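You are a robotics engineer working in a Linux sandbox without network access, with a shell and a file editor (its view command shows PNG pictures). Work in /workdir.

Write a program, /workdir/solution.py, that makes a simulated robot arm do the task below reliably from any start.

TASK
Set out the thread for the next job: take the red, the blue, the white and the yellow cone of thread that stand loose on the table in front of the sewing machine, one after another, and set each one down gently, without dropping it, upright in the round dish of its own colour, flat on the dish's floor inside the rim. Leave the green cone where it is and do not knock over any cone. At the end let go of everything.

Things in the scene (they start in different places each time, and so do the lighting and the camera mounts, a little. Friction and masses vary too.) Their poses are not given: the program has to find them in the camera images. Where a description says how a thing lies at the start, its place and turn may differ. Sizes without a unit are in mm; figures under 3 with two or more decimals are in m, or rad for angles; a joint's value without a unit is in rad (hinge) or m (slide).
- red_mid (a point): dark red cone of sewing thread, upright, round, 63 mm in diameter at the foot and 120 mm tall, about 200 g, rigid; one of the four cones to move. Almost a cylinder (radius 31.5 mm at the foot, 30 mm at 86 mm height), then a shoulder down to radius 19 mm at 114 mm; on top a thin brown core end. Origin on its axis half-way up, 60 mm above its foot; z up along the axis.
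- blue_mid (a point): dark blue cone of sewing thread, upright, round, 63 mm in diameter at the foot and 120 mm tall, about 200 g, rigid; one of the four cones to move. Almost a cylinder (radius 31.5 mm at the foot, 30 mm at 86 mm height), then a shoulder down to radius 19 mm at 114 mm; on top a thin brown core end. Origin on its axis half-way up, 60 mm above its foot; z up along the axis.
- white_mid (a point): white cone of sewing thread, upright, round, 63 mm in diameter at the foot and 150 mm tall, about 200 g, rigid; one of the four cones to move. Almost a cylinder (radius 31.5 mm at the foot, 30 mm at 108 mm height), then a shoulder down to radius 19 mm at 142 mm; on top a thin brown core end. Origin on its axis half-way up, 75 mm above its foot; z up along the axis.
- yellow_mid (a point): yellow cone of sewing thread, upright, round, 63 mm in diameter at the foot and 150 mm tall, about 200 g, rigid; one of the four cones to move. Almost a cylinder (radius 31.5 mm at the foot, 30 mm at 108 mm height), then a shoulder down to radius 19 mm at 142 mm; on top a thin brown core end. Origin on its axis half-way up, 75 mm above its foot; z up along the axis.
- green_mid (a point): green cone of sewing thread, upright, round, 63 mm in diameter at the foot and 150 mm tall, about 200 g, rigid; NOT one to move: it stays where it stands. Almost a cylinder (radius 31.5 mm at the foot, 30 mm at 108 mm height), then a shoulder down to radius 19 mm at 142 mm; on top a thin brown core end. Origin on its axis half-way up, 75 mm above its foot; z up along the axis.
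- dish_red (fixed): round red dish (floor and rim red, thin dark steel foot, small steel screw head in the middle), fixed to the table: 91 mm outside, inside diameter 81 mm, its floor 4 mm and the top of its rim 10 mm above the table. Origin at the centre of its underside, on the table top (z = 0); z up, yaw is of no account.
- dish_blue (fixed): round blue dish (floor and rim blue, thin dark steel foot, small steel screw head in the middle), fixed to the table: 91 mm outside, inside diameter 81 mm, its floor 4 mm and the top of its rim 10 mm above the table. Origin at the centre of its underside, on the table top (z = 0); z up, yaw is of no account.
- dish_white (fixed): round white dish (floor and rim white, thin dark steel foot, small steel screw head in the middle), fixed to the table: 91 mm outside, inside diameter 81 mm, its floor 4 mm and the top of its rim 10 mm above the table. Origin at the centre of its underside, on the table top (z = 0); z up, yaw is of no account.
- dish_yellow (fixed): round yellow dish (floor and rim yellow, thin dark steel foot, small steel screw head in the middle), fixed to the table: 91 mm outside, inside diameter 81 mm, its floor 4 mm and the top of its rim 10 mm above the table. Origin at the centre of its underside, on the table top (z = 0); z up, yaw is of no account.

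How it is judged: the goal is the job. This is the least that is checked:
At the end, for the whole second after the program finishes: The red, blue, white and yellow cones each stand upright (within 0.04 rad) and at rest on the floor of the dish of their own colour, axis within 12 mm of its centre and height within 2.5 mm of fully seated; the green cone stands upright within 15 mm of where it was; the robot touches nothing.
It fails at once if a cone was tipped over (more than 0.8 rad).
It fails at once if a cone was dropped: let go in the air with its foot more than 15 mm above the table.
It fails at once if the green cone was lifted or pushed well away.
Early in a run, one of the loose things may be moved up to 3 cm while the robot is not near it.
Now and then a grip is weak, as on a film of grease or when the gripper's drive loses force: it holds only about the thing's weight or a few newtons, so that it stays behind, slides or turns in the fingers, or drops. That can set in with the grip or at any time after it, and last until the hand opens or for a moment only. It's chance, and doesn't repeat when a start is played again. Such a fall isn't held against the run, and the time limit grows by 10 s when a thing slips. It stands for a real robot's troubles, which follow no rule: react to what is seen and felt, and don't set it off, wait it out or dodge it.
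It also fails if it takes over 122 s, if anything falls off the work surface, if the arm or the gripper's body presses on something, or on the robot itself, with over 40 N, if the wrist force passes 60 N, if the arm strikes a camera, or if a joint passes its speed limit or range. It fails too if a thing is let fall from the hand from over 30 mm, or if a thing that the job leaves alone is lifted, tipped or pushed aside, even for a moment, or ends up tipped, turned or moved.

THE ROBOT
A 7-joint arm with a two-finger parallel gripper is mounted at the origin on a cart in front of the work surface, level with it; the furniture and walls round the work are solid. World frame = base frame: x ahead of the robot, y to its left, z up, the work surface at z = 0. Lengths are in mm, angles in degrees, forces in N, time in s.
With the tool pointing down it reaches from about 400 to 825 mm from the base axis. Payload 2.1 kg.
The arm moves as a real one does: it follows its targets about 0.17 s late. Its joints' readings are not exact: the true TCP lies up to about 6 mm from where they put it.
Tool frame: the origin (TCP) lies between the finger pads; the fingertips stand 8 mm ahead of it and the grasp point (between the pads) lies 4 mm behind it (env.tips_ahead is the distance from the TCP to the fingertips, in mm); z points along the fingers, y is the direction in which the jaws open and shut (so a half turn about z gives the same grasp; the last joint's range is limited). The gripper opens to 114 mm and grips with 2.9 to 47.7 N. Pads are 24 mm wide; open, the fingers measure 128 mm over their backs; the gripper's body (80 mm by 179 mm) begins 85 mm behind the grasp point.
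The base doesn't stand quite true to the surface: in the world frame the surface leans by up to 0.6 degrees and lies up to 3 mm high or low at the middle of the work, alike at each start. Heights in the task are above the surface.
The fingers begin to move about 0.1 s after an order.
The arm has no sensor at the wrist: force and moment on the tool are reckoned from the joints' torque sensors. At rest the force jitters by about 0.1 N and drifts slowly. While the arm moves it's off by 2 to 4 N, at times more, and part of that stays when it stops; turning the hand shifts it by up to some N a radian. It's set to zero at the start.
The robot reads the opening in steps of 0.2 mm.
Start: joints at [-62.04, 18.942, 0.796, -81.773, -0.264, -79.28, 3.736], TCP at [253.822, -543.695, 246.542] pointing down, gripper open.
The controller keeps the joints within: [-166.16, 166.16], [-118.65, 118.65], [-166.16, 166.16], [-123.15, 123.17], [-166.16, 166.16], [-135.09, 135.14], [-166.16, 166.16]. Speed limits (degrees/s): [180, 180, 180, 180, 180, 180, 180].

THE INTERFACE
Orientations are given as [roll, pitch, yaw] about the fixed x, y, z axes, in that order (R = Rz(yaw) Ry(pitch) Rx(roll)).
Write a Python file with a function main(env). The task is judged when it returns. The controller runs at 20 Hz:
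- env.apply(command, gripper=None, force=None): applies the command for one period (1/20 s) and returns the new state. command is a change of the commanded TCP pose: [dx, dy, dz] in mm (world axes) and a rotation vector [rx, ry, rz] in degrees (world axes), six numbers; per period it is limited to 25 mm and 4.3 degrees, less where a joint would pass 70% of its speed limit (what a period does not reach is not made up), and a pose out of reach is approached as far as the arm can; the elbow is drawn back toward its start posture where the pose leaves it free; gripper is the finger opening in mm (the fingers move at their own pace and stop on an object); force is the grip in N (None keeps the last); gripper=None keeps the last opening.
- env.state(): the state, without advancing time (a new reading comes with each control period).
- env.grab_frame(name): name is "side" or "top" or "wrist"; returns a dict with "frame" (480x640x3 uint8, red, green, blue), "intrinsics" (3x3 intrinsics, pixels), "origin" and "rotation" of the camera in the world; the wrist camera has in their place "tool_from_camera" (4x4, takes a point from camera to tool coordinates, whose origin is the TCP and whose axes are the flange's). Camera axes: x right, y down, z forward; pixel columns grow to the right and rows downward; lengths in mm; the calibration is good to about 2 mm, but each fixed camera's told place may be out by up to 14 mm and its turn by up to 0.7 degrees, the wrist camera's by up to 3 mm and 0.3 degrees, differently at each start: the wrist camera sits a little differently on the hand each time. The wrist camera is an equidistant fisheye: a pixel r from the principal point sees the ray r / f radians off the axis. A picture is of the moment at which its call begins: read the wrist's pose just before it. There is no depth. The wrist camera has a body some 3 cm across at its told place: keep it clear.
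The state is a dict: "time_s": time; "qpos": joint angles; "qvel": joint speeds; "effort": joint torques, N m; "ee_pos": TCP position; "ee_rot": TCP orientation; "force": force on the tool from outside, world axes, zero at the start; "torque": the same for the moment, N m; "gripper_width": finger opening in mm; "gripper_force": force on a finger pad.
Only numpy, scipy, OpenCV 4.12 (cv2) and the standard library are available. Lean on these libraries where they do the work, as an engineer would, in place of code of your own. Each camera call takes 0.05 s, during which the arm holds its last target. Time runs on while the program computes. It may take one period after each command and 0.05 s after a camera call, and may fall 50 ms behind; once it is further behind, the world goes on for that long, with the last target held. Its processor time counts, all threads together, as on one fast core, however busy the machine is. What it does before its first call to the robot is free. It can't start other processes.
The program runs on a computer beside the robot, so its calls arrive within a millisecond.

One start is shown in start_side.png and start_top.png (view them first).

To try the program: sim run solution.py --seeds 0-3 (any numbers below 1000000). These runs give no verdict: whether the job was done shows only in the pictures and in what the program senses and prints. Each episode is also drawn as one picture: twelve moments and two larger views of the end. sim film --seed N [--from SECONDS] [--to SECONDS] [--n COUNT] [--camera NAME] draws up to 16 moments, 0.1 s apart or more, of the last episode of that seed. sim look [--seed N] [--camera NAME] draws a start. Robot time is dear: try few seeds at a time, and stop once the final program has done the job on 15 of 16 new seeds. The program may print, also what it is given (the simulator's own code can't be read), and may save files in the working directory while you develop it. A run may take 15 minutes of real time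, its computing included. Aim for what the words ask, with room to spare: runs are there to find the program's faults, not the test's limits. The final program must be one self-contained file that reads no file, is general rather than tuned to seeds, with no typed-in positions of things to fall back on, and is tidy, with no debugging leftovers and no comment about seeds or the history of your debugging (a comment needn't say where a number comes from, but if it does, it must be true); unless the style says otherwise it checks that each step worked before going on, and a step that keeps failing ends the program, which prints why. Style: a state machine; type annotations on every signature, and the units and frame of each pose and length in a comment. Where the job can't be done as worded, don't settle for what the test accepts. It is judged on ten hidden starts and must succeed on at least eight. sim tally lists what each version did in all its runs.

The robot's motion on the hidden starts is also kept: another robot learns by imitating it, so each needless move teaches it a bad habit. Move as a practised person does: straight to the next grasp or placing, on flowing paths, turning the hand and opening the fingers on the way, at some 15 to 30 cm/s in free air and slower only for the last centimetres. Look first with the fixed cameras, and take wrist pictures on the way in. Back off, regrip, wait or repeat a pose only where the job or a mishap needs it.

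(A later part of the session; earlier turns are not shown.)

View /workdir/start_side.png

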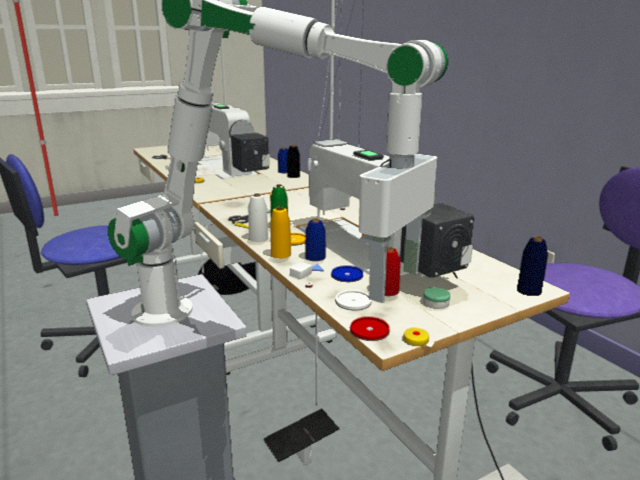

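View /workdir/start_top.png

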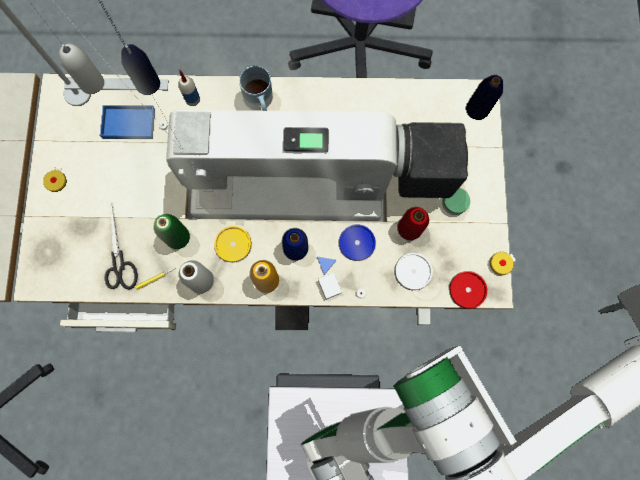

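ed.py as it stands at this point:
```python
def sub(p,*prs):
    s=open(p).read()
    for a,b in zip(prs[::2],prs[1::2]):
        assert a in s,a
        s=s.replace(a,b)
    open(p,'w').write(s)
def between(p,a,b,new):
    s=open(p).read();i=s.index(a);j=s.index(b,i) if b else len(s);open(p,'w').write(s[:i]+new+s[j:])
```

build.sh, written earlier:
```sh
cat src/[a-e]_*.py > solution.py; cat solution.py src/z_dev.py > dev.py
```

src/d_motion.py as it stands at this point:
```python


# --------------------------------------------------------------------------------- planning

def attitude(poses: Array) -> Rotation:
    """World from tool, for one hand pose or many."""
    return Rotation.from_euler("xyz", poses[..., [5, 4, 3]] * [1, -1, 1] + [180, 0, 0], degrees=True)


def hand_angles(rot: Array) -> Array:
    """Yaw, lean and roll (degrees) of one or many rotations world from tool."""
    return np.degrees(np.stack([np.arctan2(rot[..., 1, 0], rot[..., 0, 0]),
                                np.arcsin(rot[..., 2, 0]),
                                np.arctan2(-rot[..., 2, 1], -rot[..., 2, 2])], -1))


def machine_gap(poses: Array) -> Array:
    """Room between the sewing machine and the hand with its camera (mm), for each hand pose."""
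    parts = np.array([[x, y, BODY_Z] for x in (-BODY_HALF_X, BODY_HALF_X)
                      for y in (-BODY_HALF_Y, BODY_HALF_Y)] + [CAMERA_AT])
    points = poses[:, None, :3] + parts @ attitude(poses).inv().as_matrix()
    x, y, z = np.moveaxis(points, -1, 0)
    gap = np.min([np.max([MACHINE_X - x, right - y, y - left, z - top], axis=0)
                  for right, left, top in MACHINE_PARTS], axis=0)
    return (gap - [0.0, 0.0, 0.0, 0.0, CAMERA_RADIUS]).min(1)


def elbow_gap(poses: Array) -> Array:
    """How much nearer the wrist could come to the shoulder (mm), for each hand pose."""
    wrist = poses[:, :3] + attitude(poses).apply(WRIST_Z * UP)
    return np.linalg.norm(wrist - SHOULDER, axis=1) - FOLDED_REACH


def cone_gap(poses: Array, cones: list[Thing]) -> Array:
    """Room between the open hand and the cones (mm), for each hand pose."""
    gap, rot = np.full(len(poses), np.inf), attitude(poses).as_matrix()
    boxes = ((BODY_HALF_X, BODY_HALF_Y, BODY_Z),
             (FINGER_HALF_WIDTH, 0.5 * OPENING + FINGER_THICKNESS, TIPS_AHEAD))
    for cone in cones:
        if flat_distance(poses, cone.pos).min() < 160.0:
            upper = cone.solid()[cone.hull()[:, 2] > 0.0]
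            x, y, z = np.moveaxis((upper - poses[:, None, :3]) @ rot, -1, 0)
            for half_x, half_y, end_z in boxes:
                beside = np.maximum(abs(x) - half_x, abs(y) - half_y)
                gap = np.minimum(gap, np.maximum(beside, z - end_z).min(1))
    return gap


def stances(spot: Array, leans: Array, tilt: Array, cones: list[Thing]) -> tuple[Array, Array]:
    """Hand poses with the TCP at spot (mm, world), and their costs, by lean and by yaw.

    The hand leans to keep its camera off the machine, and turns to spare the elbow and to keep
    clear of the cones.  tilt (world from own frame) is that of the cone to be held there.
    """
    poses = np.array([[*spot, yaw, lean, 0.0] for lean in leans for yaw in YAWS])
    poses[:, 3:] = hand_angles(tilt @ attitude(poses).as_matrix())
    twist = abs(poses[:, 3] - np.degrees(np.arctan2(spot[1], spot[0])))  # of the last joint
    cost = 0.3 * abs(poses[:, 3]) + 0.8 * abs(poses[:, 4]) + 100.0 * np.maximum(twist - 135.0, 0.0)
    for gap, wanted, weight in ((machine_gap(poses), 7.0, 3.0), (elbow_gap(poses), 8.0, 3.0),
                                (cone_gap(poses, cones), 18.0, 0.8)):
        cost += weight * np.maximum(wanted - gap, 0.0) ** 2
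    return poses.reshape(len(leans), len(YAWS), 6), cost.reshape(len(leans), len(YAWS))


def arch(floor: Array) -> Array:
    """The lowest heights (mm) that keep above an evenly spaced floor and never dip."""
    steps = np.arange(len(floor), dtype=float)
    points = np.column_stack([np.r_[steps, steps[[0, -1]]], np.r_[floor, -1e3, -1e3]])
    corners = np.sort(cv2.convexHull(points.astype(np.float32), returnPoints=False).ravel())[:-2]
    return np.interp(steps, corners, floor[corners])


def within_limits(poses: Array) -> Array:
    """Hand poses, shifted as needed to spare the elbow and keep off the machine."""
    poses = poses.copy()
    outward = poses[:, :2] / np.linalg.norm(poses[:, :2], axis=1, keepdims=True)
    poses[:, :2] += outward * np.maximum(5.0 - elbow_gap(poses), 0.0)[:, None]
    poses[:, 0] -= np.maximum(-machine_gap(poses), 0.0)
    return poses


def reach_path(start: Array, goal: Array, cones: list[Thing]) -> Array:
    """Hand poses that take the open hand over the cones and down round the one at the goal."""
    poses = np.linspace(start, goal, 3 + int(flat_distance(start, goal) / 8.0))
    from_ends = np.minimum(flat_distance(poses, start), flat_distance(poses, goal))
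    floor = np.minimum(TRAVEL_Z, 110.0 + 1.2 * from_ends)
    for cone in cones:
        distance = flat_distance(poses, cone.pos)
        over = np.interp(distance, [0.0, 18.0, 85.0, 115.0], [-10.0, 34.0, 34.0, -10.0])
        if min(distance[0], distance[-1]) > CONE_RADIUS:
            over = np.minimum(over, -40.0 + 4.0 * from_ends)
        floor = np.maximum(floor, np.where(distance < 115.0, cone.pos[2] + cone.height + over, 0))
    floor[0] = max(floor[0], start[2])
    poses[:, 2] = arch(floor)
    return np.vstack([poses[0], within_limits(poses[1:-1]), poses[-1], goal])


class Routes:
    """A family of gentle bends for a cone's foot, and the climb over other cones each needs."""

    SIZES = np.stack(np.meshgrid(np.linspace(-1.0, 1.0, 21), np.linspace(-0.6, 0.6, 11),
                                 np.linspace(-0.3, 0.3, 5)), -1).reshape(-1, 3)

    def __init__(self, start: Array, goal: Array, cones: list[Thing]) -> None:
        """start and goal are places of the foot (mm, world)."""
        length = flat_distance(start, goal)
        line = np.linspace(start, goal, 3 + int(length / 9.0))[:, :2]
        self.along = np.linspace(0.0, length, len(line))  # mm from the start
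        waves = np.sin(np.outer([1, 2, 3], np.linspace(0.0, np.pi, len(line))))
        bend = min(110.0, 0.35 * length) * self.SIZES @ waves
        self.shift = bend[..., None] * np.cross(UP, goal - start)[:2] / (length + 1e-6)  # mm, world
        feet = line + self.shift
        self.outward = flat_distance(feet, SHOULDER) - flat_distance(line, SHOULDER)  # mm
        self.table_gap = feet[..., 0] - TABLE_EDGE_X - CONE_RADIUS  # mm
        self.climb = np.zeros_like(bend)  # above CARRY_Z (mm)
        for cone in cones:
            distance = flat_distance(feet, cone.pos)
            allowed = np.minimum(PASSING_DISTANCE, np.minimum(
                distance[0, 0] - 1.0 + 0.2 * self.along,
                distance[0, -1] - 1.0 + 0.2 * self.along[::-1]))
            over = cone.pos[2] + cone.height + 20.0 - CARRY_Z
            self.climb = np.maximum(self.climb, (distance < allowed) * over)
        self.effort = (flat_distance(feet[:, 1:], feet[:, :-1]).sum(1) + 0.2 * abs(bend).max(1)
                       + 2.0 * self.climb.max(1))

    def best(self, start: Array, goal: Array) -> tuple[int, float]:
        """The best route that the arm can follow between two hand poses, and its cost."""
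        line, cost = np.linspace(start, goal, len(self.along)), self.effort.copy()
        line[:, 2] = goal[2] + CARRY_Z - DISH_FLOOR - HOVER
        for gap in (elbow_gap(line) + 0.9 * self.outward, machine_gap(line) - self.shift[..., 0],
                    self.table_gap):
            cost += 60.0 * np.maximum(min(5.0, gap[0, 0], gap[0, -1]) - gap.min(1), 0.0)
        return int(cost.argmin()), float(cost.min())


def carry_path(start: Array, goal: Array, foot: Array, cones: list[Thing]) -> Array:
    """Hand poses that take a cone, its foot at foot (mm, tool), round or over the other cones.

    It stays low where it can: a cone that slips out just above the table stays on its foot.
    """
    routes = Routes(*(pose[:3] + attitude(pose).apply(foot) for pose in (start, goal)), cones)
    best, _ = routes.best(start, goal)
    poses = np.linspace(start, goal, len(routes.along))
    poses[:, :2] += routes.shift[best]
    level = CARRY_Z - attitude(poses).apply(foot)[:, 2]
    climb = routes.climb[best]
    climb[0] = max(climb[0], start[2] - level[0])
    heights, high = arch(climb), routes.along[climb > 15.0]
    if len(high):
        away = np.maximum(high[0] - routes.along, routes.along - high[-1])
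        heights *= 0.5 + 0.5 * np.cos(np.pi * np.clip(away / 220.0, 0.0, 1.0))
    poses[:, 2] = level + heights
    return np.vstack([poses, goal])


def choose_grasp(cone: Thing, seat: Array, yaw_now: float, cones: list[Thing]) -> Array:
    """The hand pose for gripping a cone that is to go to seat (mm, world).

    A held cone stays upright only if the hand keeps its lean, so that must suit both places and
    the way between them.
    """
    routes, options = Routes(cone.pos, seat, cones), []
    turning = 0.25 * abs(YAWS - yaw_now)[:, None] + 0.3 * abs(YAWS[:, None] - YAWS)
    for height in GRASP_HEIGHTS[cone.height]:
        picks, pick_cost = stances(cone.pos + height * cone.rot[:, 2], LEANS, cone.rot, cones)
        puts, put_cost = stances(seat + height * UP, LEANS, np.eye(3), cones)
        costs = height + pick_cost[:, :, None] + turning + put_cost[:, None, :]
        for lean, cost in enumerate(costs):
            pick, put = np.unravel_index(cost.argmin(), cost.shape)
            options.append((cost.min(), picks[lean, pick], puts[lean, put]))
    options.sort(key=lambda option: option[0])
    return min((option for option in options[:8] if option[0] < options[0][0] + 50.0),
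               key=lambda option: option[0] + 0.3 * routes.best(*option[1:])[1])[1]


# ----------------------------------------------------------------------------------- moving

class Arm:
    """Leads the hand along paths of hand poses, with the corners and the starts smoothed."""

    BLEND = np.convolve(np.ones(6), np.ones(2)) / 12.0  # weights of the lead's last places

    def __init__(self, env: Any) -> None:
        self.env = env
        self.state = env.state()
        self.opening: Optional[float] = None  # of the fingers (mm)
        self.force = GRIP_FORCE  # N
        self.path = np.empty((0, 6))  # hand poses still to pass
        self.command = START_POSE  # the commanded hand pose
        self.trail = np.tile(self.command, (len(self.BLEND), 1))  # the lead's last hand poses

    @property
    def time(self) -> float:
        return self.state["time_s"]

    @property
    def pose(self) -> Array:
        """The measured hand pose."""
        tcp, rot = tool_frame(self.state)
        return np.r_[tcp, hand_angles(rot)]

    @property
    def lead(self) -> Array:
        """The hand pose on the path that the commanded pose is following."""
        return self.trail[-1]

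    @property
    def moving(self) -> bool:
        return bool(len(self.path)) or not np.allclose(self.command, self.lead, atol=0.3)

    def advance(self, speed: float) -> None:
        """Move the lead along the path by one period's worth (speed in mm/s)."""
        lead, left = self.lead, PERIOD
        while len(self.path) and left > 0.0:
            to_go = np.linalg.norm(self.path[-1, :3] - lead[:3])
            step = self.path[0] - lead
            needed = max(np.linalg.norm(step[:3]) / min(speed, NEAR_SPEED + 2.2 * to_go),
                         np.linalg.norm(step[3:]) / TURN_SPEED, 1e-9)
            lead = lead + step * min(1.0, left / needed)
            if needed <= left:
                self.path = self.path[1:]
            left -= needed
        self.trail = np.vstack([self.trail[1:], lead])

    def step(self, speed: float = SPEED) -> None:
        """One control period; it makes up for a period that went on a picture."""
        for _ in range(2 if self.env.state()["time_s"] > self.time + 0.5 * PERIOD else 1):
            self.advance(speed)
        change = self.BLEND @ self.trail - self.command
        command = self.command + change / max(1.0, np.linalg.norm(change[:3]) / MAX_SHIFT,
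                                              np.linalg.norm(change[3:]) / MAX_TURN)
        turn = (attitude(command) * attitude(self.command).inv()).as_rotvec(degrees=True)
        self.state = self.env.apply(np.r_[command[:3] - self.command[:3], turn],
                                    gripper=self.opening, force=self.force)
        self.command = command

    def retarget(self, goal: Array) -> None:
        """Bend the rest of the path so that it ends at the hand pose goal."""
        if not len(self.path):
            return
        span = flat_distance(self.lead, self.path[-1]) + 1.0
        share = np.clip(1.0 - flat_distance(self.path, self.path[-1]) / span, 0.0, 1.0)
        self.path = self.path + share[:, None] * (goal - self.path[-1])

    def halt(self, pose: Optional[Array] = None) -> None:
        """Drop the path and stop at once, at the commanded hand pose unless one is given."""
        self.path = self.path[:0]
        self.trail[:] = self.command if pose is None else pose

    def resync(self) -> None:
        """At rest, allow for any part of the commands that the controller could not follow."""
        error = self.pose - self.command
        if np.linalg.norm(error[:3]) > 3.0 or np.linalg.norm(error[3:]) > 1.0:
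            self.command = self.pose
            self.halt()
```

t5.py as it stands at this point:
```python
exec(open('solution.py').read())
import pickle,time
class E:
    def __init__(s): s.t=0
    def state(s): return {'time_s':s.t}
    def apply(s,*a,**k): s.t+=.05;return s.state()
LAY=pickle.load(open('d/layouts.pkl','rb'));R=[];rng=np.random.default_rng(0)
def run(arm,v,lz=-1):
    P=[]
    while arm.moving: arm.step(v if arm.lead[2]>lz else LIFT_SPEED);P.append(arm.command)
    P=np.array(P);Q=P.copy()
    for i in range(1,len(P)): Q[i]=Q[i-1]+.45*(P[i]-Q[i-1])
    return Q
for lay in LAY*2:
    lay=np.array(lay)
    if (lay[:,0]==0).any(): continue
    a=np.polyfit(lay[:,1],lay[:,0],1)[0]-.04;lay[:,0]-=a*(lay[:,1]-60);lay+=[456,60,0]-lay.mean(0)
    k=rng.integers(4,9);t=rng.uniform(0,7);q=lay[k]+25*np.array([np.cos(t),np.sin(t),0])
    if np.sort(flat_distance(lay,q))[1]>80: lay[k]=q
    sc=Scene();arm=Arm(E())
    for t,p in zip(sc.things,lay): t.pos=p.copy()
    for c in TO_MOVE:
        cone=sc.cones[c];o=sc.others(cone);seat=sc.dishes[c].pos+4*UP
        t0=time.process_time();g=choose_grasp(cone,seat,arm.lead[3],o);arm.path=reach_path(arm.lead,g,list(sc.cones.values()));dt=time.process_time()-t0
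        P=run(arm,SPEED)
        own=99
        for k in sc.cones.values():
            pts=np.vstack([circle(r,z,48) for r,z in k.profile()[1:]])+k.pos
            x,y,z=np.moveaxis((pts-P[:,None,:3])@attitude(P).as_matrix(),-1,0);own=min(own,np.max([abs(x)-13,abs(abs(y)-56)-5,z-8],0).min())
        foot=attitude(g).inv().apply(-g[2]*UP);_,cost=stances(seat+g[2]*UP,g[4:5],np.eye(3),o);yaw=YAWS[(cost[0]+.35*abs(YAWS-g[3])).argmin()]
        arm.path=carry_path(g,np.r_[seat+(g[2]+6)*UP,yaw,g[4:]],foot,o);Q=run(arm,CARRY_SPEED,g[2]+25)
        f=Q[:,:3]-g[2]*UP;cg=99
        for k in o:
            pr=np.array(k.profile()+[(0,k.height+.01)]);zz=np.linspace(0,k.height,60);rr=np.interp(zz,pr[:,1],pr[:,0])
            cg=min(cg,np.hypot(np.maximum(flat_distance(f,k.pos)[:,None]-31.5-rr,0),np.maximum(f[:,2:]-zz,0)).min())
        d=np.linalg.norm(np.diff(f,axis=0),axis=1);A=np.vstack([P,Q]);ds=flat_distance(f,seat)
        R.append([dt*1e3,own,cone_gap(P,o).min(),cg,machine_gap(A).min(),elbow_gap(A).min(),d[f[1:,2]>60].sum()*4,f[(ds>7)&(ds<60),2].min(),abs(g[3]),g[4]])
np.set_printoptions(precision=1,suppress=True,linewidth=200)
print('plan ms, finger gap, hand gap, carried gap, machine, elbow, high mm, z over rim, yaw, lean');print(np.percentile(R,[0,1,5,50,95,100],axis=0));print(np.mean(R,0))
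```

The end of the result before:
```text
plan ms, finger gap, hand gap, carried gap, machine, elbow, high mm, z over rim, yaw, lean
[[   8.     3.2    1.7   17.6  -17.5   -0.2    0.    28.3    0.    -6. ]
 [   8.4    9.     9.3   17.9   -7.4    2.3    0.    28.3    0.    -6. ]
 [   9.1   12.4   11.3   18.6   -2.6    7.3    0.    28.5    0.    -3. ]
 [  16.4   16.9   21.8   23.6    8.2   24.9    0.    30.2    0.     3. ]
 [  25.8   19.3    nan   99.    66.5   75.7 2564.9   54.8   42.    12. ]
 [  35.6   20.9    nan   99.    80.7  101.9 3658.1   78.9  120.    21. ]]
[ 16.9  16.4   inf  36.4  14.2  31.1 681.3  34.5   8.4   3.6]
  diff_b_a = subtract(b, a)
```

```bash
cd /workdir; python3 - <<'E'
from ed import *
sub('src/d_motion.py','    def resync','''    def brake(self) -> None:
        """Stop short, by taking back most of what the lagging arm has not yet done."""
        self.halt(self.pose + 0.3 * (self.command - self.pose))

    def resync''')
sub('t5.py',"np.set_printoptions(precision=1,suppress=True,linewidth=200)\n","""        np.set_printoptions(precision=0,suppress=True,linewidth=200)
        if R[-1][4]<-3: i=machine_gap(A).argmin();print('M %.0f'%R[-1][4],'reach' if i<len(P) else 'carry',A[i],P[0],g,Q[-1])
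        if min(R[-1][1:3])<9: print('H',np.array(R[-1][1:3]),P[cone_gap(P,o).argmin()],P[0],g,min(flat_distance(k.pos,g) for k in o))
""")
E
sh build.sh; OMP_NUM_THREADS=1 python3 t5.py 2>&1 | grep '^[MH]'
```

```text
M -4 carry [499. 405.  94.  -6.   3.  -0.] [ 411. -272.   71.    0.    0.   -0.] [547. 468.  60.  -6.   3.  -0.] [485. -61.  72.  -6.   3.  -0.]
M -5 reach [506. 391. 135.   6.   3.  -0.] [491.  80.  71.   0.   6.  -0.] [507. 405.  60.   6.   3.  -0.] [485. 245.  72.   6.   3.  -0.]
M -7 reach [518. 390. 131.   5.   0.  -0.] [ 254. -543.  246.  -65.    0.   -0.] [522. 402.  60.   6.   0.  -0.] [384. 337.  72.   6.   0.  -0.]
M -9 carry [522. 397. 110.  -1.   9.  -0.] [ 418. -139.   71.    0.    0.   -0.] [546. 421.  60.   0.   9.  -0.] [508. -40.  73. -24.   9.  -0.]
M -5 carry [ 508. -149.   94.    0.    6.   -0.] [ 399. -313.   85.  -36.    0.   -0.] [494. 100.  60.   0.   6.  -0.] [ 527. -168.   72.    0.    6.   -0.]
M -4 reach [ 523. -147.  133.   -1.    6.   -0.] [ 527. -168.   71.    0.    6.   -0.] [460. 237.  77. -18.   0.  -0.] [493. -50.  88. -30.   0.  -0.]
H [6. 3.] [ 400. -139.   85.   60.    6.   -0.] [ 400. -139.   85.   60.    6.   -0.] [491. -85.  77.  36.   3.  -0.] 92.00337380774235
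M -4 carry [489. 394. 111.   5.   0.  -0.] [409. 343.  71.   0.   3.  -0.] [396. 213.  77.   0.   0.  -0.] [518. 406.  89.   6.   0.  -0.]
M -8 reach [515. 383. 136.   6.   0.  -0.] [518. 406.  88.   6.   0.  -0.] [ 484. -219.   77.    0.    6.   -0.] [496. 268.  89.   0.   6.  -0.]
M -7 carry [492. 404. 131.  -6.   0.  -0.] [ 254. -543.  246.  -65.    0.   -0.] [ 410. -309.   60.   -6.    0.   -0.] [538. 475.  72.  -6.   0.  -0.]
M -6 carry [523. 393.  94.   7.   9.  -0.] [ 254. -543.  246.  -65.    0.   -0.] [537. 407.  60.   6.   9.  -0.] [488. -44.  72.  24.   9.  -0.]
M -6 carry [501. 402. 198.  52.   0.  -0.] [ 254. -543.  246.  -65.    0.   -0.] [ 414. -143.   60.    6.    0.   -0.] [524. 419.  72.  54.   0.  -0.]
M -18 reach [503. 385. 180.  51.   0.  -0.] [524. 419.  71.  54.   0.  -0.] [ 400. -307.   60.    0.    6.   -0.] [493.  83.  72.   0.   6.  -0.]
H [3. 2.] [ 505. -166.  107.   29.   15.   -0.] [ 254. -543.  246.  -65.    0.   -0.] [ 506. -164.   60.   30.   15.   -0.] 93.18858735863185
M -5 reach [506. 390. 135.   4.   3.  -0.] [491.  80.  71. -30.   0.  -0.] [507. 405.  60.   6.   3.  -0.] [485. 245.  71.   6.   3.  -0.]
M -5 carry [528. 399.  93.   0.  12.  -0.] [ 418. -139.   71.    0.    0.   -0.] [546. 421.  60.   0.  12.  -0.] [508. -40.  72.   0.  12.  -0.]
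M -5 carry [ 508. -149.   94.    0.    6.   -0.] [ 399. -313.   71.    0.    0.   -0.] [494. 100.  60.   0.   6.  -0.] [ 527. -168.   72.    0.    6.   -0.]
M -3 reach [ 526. -147.  133.    0.    6.   -0.] [ 527. -168.   71.    0.    6.   -0.] [507. 231.  77.   0.  12.  -0.] [493. -50.  89.   0.  12.  -0.]
M -4 carry [489. 394. 111.   5.   0.  -0.] [409. 343.  71.   0.   3.  -0.] [396. 213.  77.   0.   0.  -0.] [518. 406.  89.   6.   0.  -0.]
M -8 reach [516. 389. 127.   6.   0.  -0.] [518. 406.  88.   6.   0.  -0.] [ 508. -213.   77.    0.    6.   -0.] [496. 268.  89.   0.   6.  -0.]
M -6 carry [523. 394.  93.   6.   9.  -0.] [ 254. -543.  246.  -65.    0.   -0.] [537. 407.  60.   6.   9.  -0.] [488. -44.  72.  12.   9.  -0.]
H [7. 3.] [392. 326.  96.   0.   0.  -0.] [391. 328.  71.   0.   0.  -0.] [496. 155.  77.   0.   6.  -0.] 127.24114768335698
H [7. 8.] [ 457. -238.  121.    5.   -6.   -0.] [ 254. -543.  246.  -65.   -0.   -0.] [ 460. -235.   74.    6.   -6.   -0.] 93.31096146183111
```

```bash
cd /workdir; python3 - <<'E'
from ed import *
sub('src/d_motion.py','''    gap = np.min([np.max([MACHINE_X - x, right - y, y - left, z - top], axis=0)
                  for right, left, top in MACHINE_PARTS], axis=0)
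''','''    # Past a part's ends the room opens up gradually, so that paths do not cut its corners.
    gap = np.min([np.maximum(MACHINE_X - x + abs(y - y.clip(right, left)), z - top)
                  for right, left, top in MACHINE_PARTS], axis=0)
''','0.3 * routes.best','0.4 * routes.best')
E
sh build.sh; OMP_NUM_THREADS=1 python3 t5.py 2>&1 | grep -v '^H' | head -20; sim run dev_drop.py --seeds 0,7
```

```text
numpy/lib/_function_base_impl.py:4671: RuntimeWarning: invalid value encountered in subtract
  diff_b_a = subtract(b, a)
M -7 reach [516. 390. 127.   6.   6.  -0.] [518. 406.  88.   6.   6.  -0.] [ 484. -219.   77.    0.    6.   -0.] [496. 268.  89.   0.   6.  -0.]
M -11 reach [498. 364. 186. -55.   3.  -0.] [524. 419.  71. -60.   3.  -0.] [ 400. -307.   60.    0.    6.   -0.] [493.  83.  72.   0.   6.  -0.]
M -6 reach [518. 408. 133.   5.   0.  -0.] [523. 429.  71.   6.   0.  -0.] [487. 209.  77.   0.   3.  -0.] [392. 310.  89.   0.   3.  -0.]
M -7 reach [516. 390. 127.   6.   6.  -0.] [518. 406.  88.   6.   6.  -0.] [ 508. -213.   77.    0.    6.   -0.] [496. 268.  89.   0.   6.  -0.]
M -4 reach [521. 403. 136.   6.   3.  -0.] [524. 419.  71.   6.   3.  -0.] [ 400. -307.   60.    0.    6.   -0.] [493.  83.  72.   0.   6.  -0.]
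M -6 reach [518. 408. 133.   5.   0.  -0.] [523. 429.  71.   6.   0.  -0.] [487. 209.  77.   0.   3.  -0.] [392. 310.  89.   0.   3.  -0.]
plan ms, finger gap, hand gap, carried gap, machine, elbow, high mm, z over rim, yaw, lean
[[   8.    3.    2.   18.  -11.   -0.    0.   28.    0.   -6.]
 [   9.    9.    9.   18.   -6.    2.    0.   28.    0.   -6.]
 [  10.   12.   11.   19.    1.    7.    0.   29.    0.   -3.]
 [  17.   17.   22.   24.    8.   23.    0.   30.    0.    3.]
 [  27.   19.   nan   99.   66.   75. 2486.   53.   42.   12.]
 [  33.   21.   nan   99.   81.  102. 3658.   79.  120.   21.]]
[ 18.  16.  inf  37.  15.  30. 668.  34.   8.   4.]
seed 0: ran (40.28 s, 2.33 s of it while the program computed)
  peaks (forces smoothed over 0.04 s; joint_speed as a share of its limit): {'wrist_N': 8.38, 'joint_speed': 0.26}
  printed:
     3.77 grip      [ 496.3 -186.6   73.7    0.1   -0.1    0. ] err [-1.3 -0.1 -0.7] q4 -107 w 59.6 f 12 -> CARRY 73/0/0.0
    4.2 s, red cone: it slips in the fingers
     4.17 carry     [ 496.4 -186.6   81.3   -0.    -0.2    0.1] err [  2.1   3.3 -17.6] q4 -106 w 59.2 f 12 -> STEADY 73/-0/0.0 78/-0/0.4 zmax 81
     4.27 steady    [ 494.8 -186.7   90.7    0.2   -0.3    0.1] err [-0.9  0.8  4.1] q4 -106 w 59.2 f 12 -> RESCUE 78/0/0.4
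     4.37 rescue    [ 494.8 -187.7   92.     0.    -0.2    0.1] err [-1.4 -0.1  6. ] q4 -106 w 59.2 f 12 -> SET_DOWN
     5.12 set_down  [ 499.3 -188.1   78.2    0.     0.    -0.1] err [ 1.7 -0.1  0.9] q4 -106 w 59.2 f 12 -> RELEASE foot [ 0.3 -1.1 77.8] seat [ 497.7 -186.5    0.4] 78/0/0.4
     6.02 grip      [ 499.3 -187.1   74.3    0.1   -0.     0. ] err [-0.5 -0.1 -0.2] q4 -105 w 59.2 f 12 -> CARRY 74/0/0.0
    INJECT 6.8667 [ 464.7 -225.3   35.8]
    7.0 s, red cone: it slips in the fingers
     7.02 carry     [ 442.3 -246.9  110.7    0.2    0.2   -0.1] err [27.8 23.4  2.6] q4 -107 w 60.8 f 0 -> STEADY 74/0/0.0 74/-0/0.0 74/0/0.0 82/0/-1.6 zmax 111
     7.12 steady    [ 425.  -262.   111.2   -0.5   -0.1   -0. ] err [-8.2 -7.4  1.4] q4 -107 w 61.8 f 0 -> RESCUE 82/0/-2.7?
    7.1 s, red cone: it has left the fingers
     7.12 rescue    [ 425.  -262.   111.2   -0.5   -0.1   -0. ] err [-8.2 -7.4  1.4] q4 -107 w 61.8 f 0 -> RELEASE
     8.57 grip      [ 433.8 -249.5   60.7  -17.9   -2.9   -0. ] err [ 0.9 -0.   0.5] q4 -107 w 59.6 f 12 -> CARRY 61/-3/0.0
    10.47 set_down  [ 380.4 -305.    64.4  -18.    -3.1   -0. ] err [-0.  0.  1.] q4 -109 w 59.6 f 12 -> RELEASE foot [ 2.3 -0.1 60.6] seat [ 379.4 -304.6    4.4] 61/-3/0.0
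    15.72 grip      [518.8 476.2  59.4  -0.   -0.   -0.1] err [-0.2 -1.3 -0.7] q4 -80 w 60.0 f 12 -> CARRY 59/-0/0.0
    INJECT 16.8167 [453.2 393.6  35.9]
    17.0 s, blue cone: it slips in the fingers
    16.97 carry     [436.7 372.1  95.7   0.2  -0.1  -0.1] err [15.2 21.9  4.3] q4 -99 w 61.2 f 0 -> STEADY 59/-0/0.0 59/-0/0.0 59/-0/0.0 59/-0/0.0 67/-0/-1.2 zmax 96
    17.07 steady    [427.9 358.6  95.4   0.5  -0.1  -0.2] err [-4.3 -7.   1. ] q4 -101 w 61.8 f 0 -> RESCUE 67/-0/-1.8?
    17.1 s, blue cone: it has left the fingers
    17.07 rescue    [427.9 358.6  95.4   0.5  -0.1  -0.2] err [-4.3 -7.   1. ] q4 -101 w 61.8 f 0 -> RELEASE
    17.32 release   [429.6 361.6  96.1   0.5   0.1   0.1] err [0.4 0.9 1.1] q4 -101 w 70.4 f 0 -> FIND
    17.42 find      [426.9 364.9  95.7   0.9   0.    0.1] err [-2.5  3.6 -0.1] q4 -101 w 83.2 f 0 -> CHOOSE
    19.09 grip      [422.1 356.7  68.5   0.    2.1  11.1] err [ 0.4 -1.1 -0.1] q4 -110 w 60.2 f 12 -> CARRY 60/-3/0.0
    20.34 set_down  [416.7 342.7  67.8  -0.1  -2.8   0.3] err [1.9 0.6 0.9] q4 -103 w 60.0 f 12 -> RELEASE foot [ 3.4  0.3 64.2] seat [414.8 341.9   3.7] 64/-3/0.2
    22.99 grip      [396.3 181.8  77.3  -6.    3.    0. ] err [ 0.2 -0.1  0.3] q4 -119 w 59.8 f 12 -> CARRY 77/3/0.0
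    INJECT 25.5917 [489.6 -42.   56.3]
    26.94 set_down  [494.  -60.8  69.8 -24.    3.   -0. ] err [-0.   0.   0.4] q4 -110 w 62.0 f 0 -> RELEASE foot [ 1.3 -0.8 64.9] seat [494.3 -60.7   2.8] 65/3/-2.2
    29.64 grip      [446.6 104.3  76.2 -24.    6.1   0. ] err [ 0.4 -0.2  0.4] q4 -119 w 60.4 f 12 -> CARRY 77/6/0.0
    INJECT 30.6417 [471.1 174.   34.6]
    30.8 s, yellow cone: it slips in the fingers
    30.84 carry     [484.7 212.1 111.9 -23.6   6.    0.1] err [-11.5 -25.9   1. ] q4 -107 w 61.4 f 0 -> STEADY 77/6/0.0 77/6/0.0 77/6/0.0 77/6/0.0 zmax 112
    30.89 steady    [488.8 221.8 112.3 -23.6   6.1   0.2] err [0.6 1.9 0.7] q4 -106 w 61.8 f 0 -> RESCUE 102/4/-1.4
    31.34 rescue    [490.5 224.  127.8 -23.8   5.9  -0.2] err [ -6.9 -15.8 -12.9] q4 -104 w 62.0 f 0 -> RELEASE 110/4/-1.6 112/4/-1.6 127/4/-1.6
    31.59 release   [494.2 233.  136.6 -23.6   6.1   0.1] err [1.6 4.2 5. ] q4 -103 w 70.4 f 0 -> FIND
    33.77 find      [493.7 231.9 281.5 -23.6   6.1   0.1] err [ 0.1  0.2 -8.3] q4 -90 w 102.0 f 0 -> CHOOSE
    36.21 grip      [496.  241.8  83.6   2.    7.3 -12.1] err [ 0.6 -1.1  0.1] q4 -104 w 59.8 f 12 -> CARRY 75/12/0.0
    37.61 set_down  [503.7 255.7  78.4  -0.   12.4   0.1] err [ 1.2 -0.3  1. ] q4 -110 w 59.8 f 12 -> RELEASE foot [-16.3   0.3  73.2] seat [502.4 255.9   2.8] 75/12/0.0
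    The four cones stand in their dishes.
    q4min -119 late 5 mount [ 1.8 -0.7 -0. ] red [-0.2 -0.1  4.9] blue [2.7 1.7 5.4] white [ 3.1 -2.3  5.3] yellow [ 1.1 -0.4  4.7]
    d/run_201588.pkl
seed 7: ran (40.34 s, 2.24 s of it while the program computed)
  peaks (forces smoothed over 0.04 s; joint_speed as a share of its limit): {'wrist_N': 10.82, 'joint_speed': 0.5}
  printed:
     6.03 grip      [494.7 406.7  58.4 -36.   -0.   -0.2] err [-1.1 -1.6 -1.1] q4 -92 w 59.4 f 12 -> CARRY 58/0/0.0
    INJECT 7.1833 [428.1 319.3  35.8]
    7.4 s, red cone: it slips in the fingers
     7.38 carry     [419.5 273.6  94.6 -35.   -0.   -0.3] err [-2.9 38.6  2.5] q4 -110 w 61.6 f 0 -> STEADY 58/-0/0.0 58/-0/0.0 58/-0/0.0 58/0/0.0 59/-0/0.0 zmax 95
     7.43 steady    [421.3 265.   94.7 -35.5   0.    0.1] err [0.7 5.5 1. ] q4 -110 w 61.8 f 1 -> RESCUE 85/1/-2.4
    7.6 s, red cone: it has left the fingers
     7.58 rescue    [421.1 258.2  95.  -35.6   0.    0. ] err [ 0.8 -3.8 -4.9] q4 -111 w 62.0 f 0 -> RELEASE 85/1/-2.7?
     7.83 release   [419.6 261.8  97.4 -35.2  -0.   -0. ] err [-1.3  2.4  1. ] q4 -110 w 70.4 f 0 -> FIND
     7.93 find      [421.2 259.   97.4 -35.5   0.1   0. ] err [ 1.2 -2.1  0.3] q4 -110 w 83.2 f 0 -> CHOOSE
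    10.31 grip      [423.1 258.   64.7 -18.8  -0.2  10.2] err [-0.3  0.1 -0.2] q4 -117 w 60.0 f 12 -> CARRY 59/9/0.0
    12.51 set_down  [480.8  50.3  64.2 -18.    9.4  -0. ] err [ 1.9 -0.9  0.6] q4 -119 w 60.0 f 12 -> RELEASE foot [-10.1   1.2  58. ] seat [480.   49.6   3.1] 59/11/0.0
    14.91 grip      [494.9 -55.7  60.  -30.    3.    0. ] err [0.4 0.3 0.2] q4 -111 w 60.0 f 12 -> CARRY 60/3/0.0
    INJECT 15.7583 [460.7 -96.3  34.7]
    15.9 s, blue cone: it slips in the fingers
    15.91 carry     [ 444.4 -114.5   94.9  -29.9    3.1   -0. ] err [15.3 14.8  5.9] q4 -114 w 61.2 f 0 -> STEADY 60/3/0.0 60/3/0.0 60/3/0.0 68/3/-1.2 zmax 95
    16.01 steady    [ 434.8 -127.    92.9  -29.9    3.2   -0.2] err [-5.  -8.1 -0.3] q4 -115 w 61.8 f 0 -> RESCUE 68/3/-1.8?
    16.0 s, blue cone: it has left the fingers
    16.01 rescue    [ 434.8 -127.    92.9  -29.9    3.2   -0.2] err [-5.  -8.1 -0.3] q4 -115 w 61.8 f 0 -> RELEASE
    16.26 release   [ 435.9 -122.2   92.6  -29.8    3.1    0. ] err [-0.4  2.4 -0.4] q4 -115 w 70.4 f 0 -> FIND
    16.36 find      [ 435.9 -123.    92.7  -30.1    3.1   -0. ] err [-0.2 -0.1  0. ] q4 -115 w 83.2 f 0 -> CHOOSE
    18.25 grip      [ 435.1 -123.5   67.9   -0.     3.3    6.9] err [ 0.8 -0.3  0.1] q4 -115 w 60.0 f 12 -> CARRY 60/-3/0.0
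    19.65 set_down  [ 426.5 -133.    63.8   -0.    -2.8   -0.2] err [ 0.5 -0.1  1. ] q4 -114 w 60.0 f 12 -> RELEASE foot [ 1.8  0.3 59.8] seat [ 425.3 -133.4    3.1] 60/-3/0.0
    22.40 grip      [ 503.9 -304.3   76.8    0.    -0.1    0. ] err [ 0.   0.1 -0.3] q4 -95 w 59.2 f 12 -> CARRY 76/0/0.0
    INJECT 25.9 [414.  232.3  58.6]
    26.1 s, white cone: it slips in the fingers
    26.10 carry     [403.4 266.2 118.3  -0.6  -0.2  -0.3] err [  4.2 -35.7   7.7] q4 -111 w 60.8 f 0 -> STEADY 76/0/0.0 76/-0/0.0 76/-0/0.0 76/-0/0.0 76/0/0.0 76/0/0.0 76/0/0.0 76/0/0.0 76/0/0.0 76/0/0.0 76/0/0.0 76/0/0.0 76/0/0.0 76/-0/0.0 zmax 223
    26.15 steady    [402.7 274.6 116.5  -0.7  -0.1  -0.5] err [ 0.6 -3.5  0.8] q4 -111 w 61.6 f 0 -> RESCUE 106/-1/-2.4
    26.4 s, white cone: it has left the fingers
    26.45 rescue    [402.9 272.7 121.1  -1.   -0.3  -0.7] err [  0.8 -13.6 -13.4] q4 -110 w 62.0 f 0 -> RELEASE 106/0/-2.9 106/0/-2.9?
    27.85 grip      [392.9 283.5  86.2   0.3   0.    0.1] err [-1.6  2.1 -0.6] q4 -112 w 59.4 f 12 -> CARRY 76/0/0.0
    29.30 set_down  [395.2 321.4  80.2  -0.2   0.1  -0.1] err [ 1.3 -0.6  0.9] q4 -109 w 59.2 f 12 -> RELEASE foot [ 1.4  0.7 76. ] seat [396.6 321.    2.8] 76/0/0.2
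    31.85 grip      [508.8 260.4  76.1 -18.    9.1   0.1] err [0.5 0.3 0.4] q4 -105 w 59.8 f 12 -> CARRY 77/9/0.0
    32.3 s, yellow cone: it slips in the fingers
    32.30 carry     [505.6 257.7  86.3 -17.7   8.7  -0.5] err [ -0.5   0.4 -17.7] q4 -104 w 59.6 f 12 -> STEADY 77/9/0.0 87/9/0.2 zmax 86
    32.40 steady    [506.4 257.8  96.7 -17.8   8.9  -0.2] err [0.7 0.2 5.1] q4 -104 w 59.4 f 12 -> RESCUE 97/9/0.4
    32.40 rescue    [506.4 257.8  96.7 -17.8   8.9  -0.2] err [0.7 0.2 5.1] q4 -104 w 59.4 f 12 -> RELEASE
    33.45 grip      [502.6 258.9  76.5 -18.    9.    0. ] err [0.2 0.3 0.3] q4 -105 w 59.8 f 12 -> CARRY 77/9/0.0
    INJECT 34.4 [469.5 213.   36. ]
    34.5 s, yellow cone: it slips in the fingers
    34.55 carry     [450.3 188.2 113.6 -18.1   9.1   0. ] err [15.9 20.5  4.5] q4 -114 w 61.2 f 0 -> STEADY 77/9/0.0 77/9/0.0 77/9/0.0 77/9/0.0 zmax 114
    34.60 steady    [446.5 182.2 113.9 -18.    9.2  -0.1] err [1.  0.2 1.7] q4 -115 w 61.8 f 0 -> RESCUE 104/10/-2.0
    34.8 s, yellow cone: it has left the fingers
    34.75 rescue    [444.9 177.8 113.8 -18.3   9.2   0.1] err [-0.6 -4.3 -3.7] q4 -115 w 62.0 f 0 -> RELEASE 104/10/-2.2?
    35.95 grip      [447.6 179.3  87.1   0.    0.2  -0.2] err [ 1.  -2.1  0.9] q4 -111 w 60.0 f 12 -> CARRY 69/-0/0.0
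    36.5 s, yellow cone: it slips in the fingers
    36.45 carry     [442.7 177.4  99.6   0.2   0.2   0.2] err [ 8.4 15.7 -0.8] q4 -111 w 60.0 f 12 -> STEADY 72/-2/0.0 78/-2/0.0 zmax 100
    36.55 steady    [438.  168.6 101.2   0.    0.1   0.1] err [-2.1 -4.1  1.4] q4 -111 w 59.8 f 28 -> CARRY 78/-2/0.2
    37.75 set_down  [433.9 159.9  81.2   0.1  -1.7  -1.8] err [-0.1  0.1  0.9] q4 -112 w 59.8 f 28 -> RELEASE foot [-3.8 -2.  77.2] seat [428.7 159.3   3.7] 77/-1/0.2
    The four cones stand in their dishes.
    q4min -119 late 3 mount [ 0.3  1.2 -0. ] red [3.4 2.6 7.9] blue [-0.2 -0.   4.5] white [0.2 0.4 3.9] yellow [-0.6  0.3  3.4]
    d/run_190827.pkl
seed 0 drawn, picture: /workdir/pics/film_26_0.png
seed 7 drawn, picture: /workdir/pics/film_26_7.png
2 run
```

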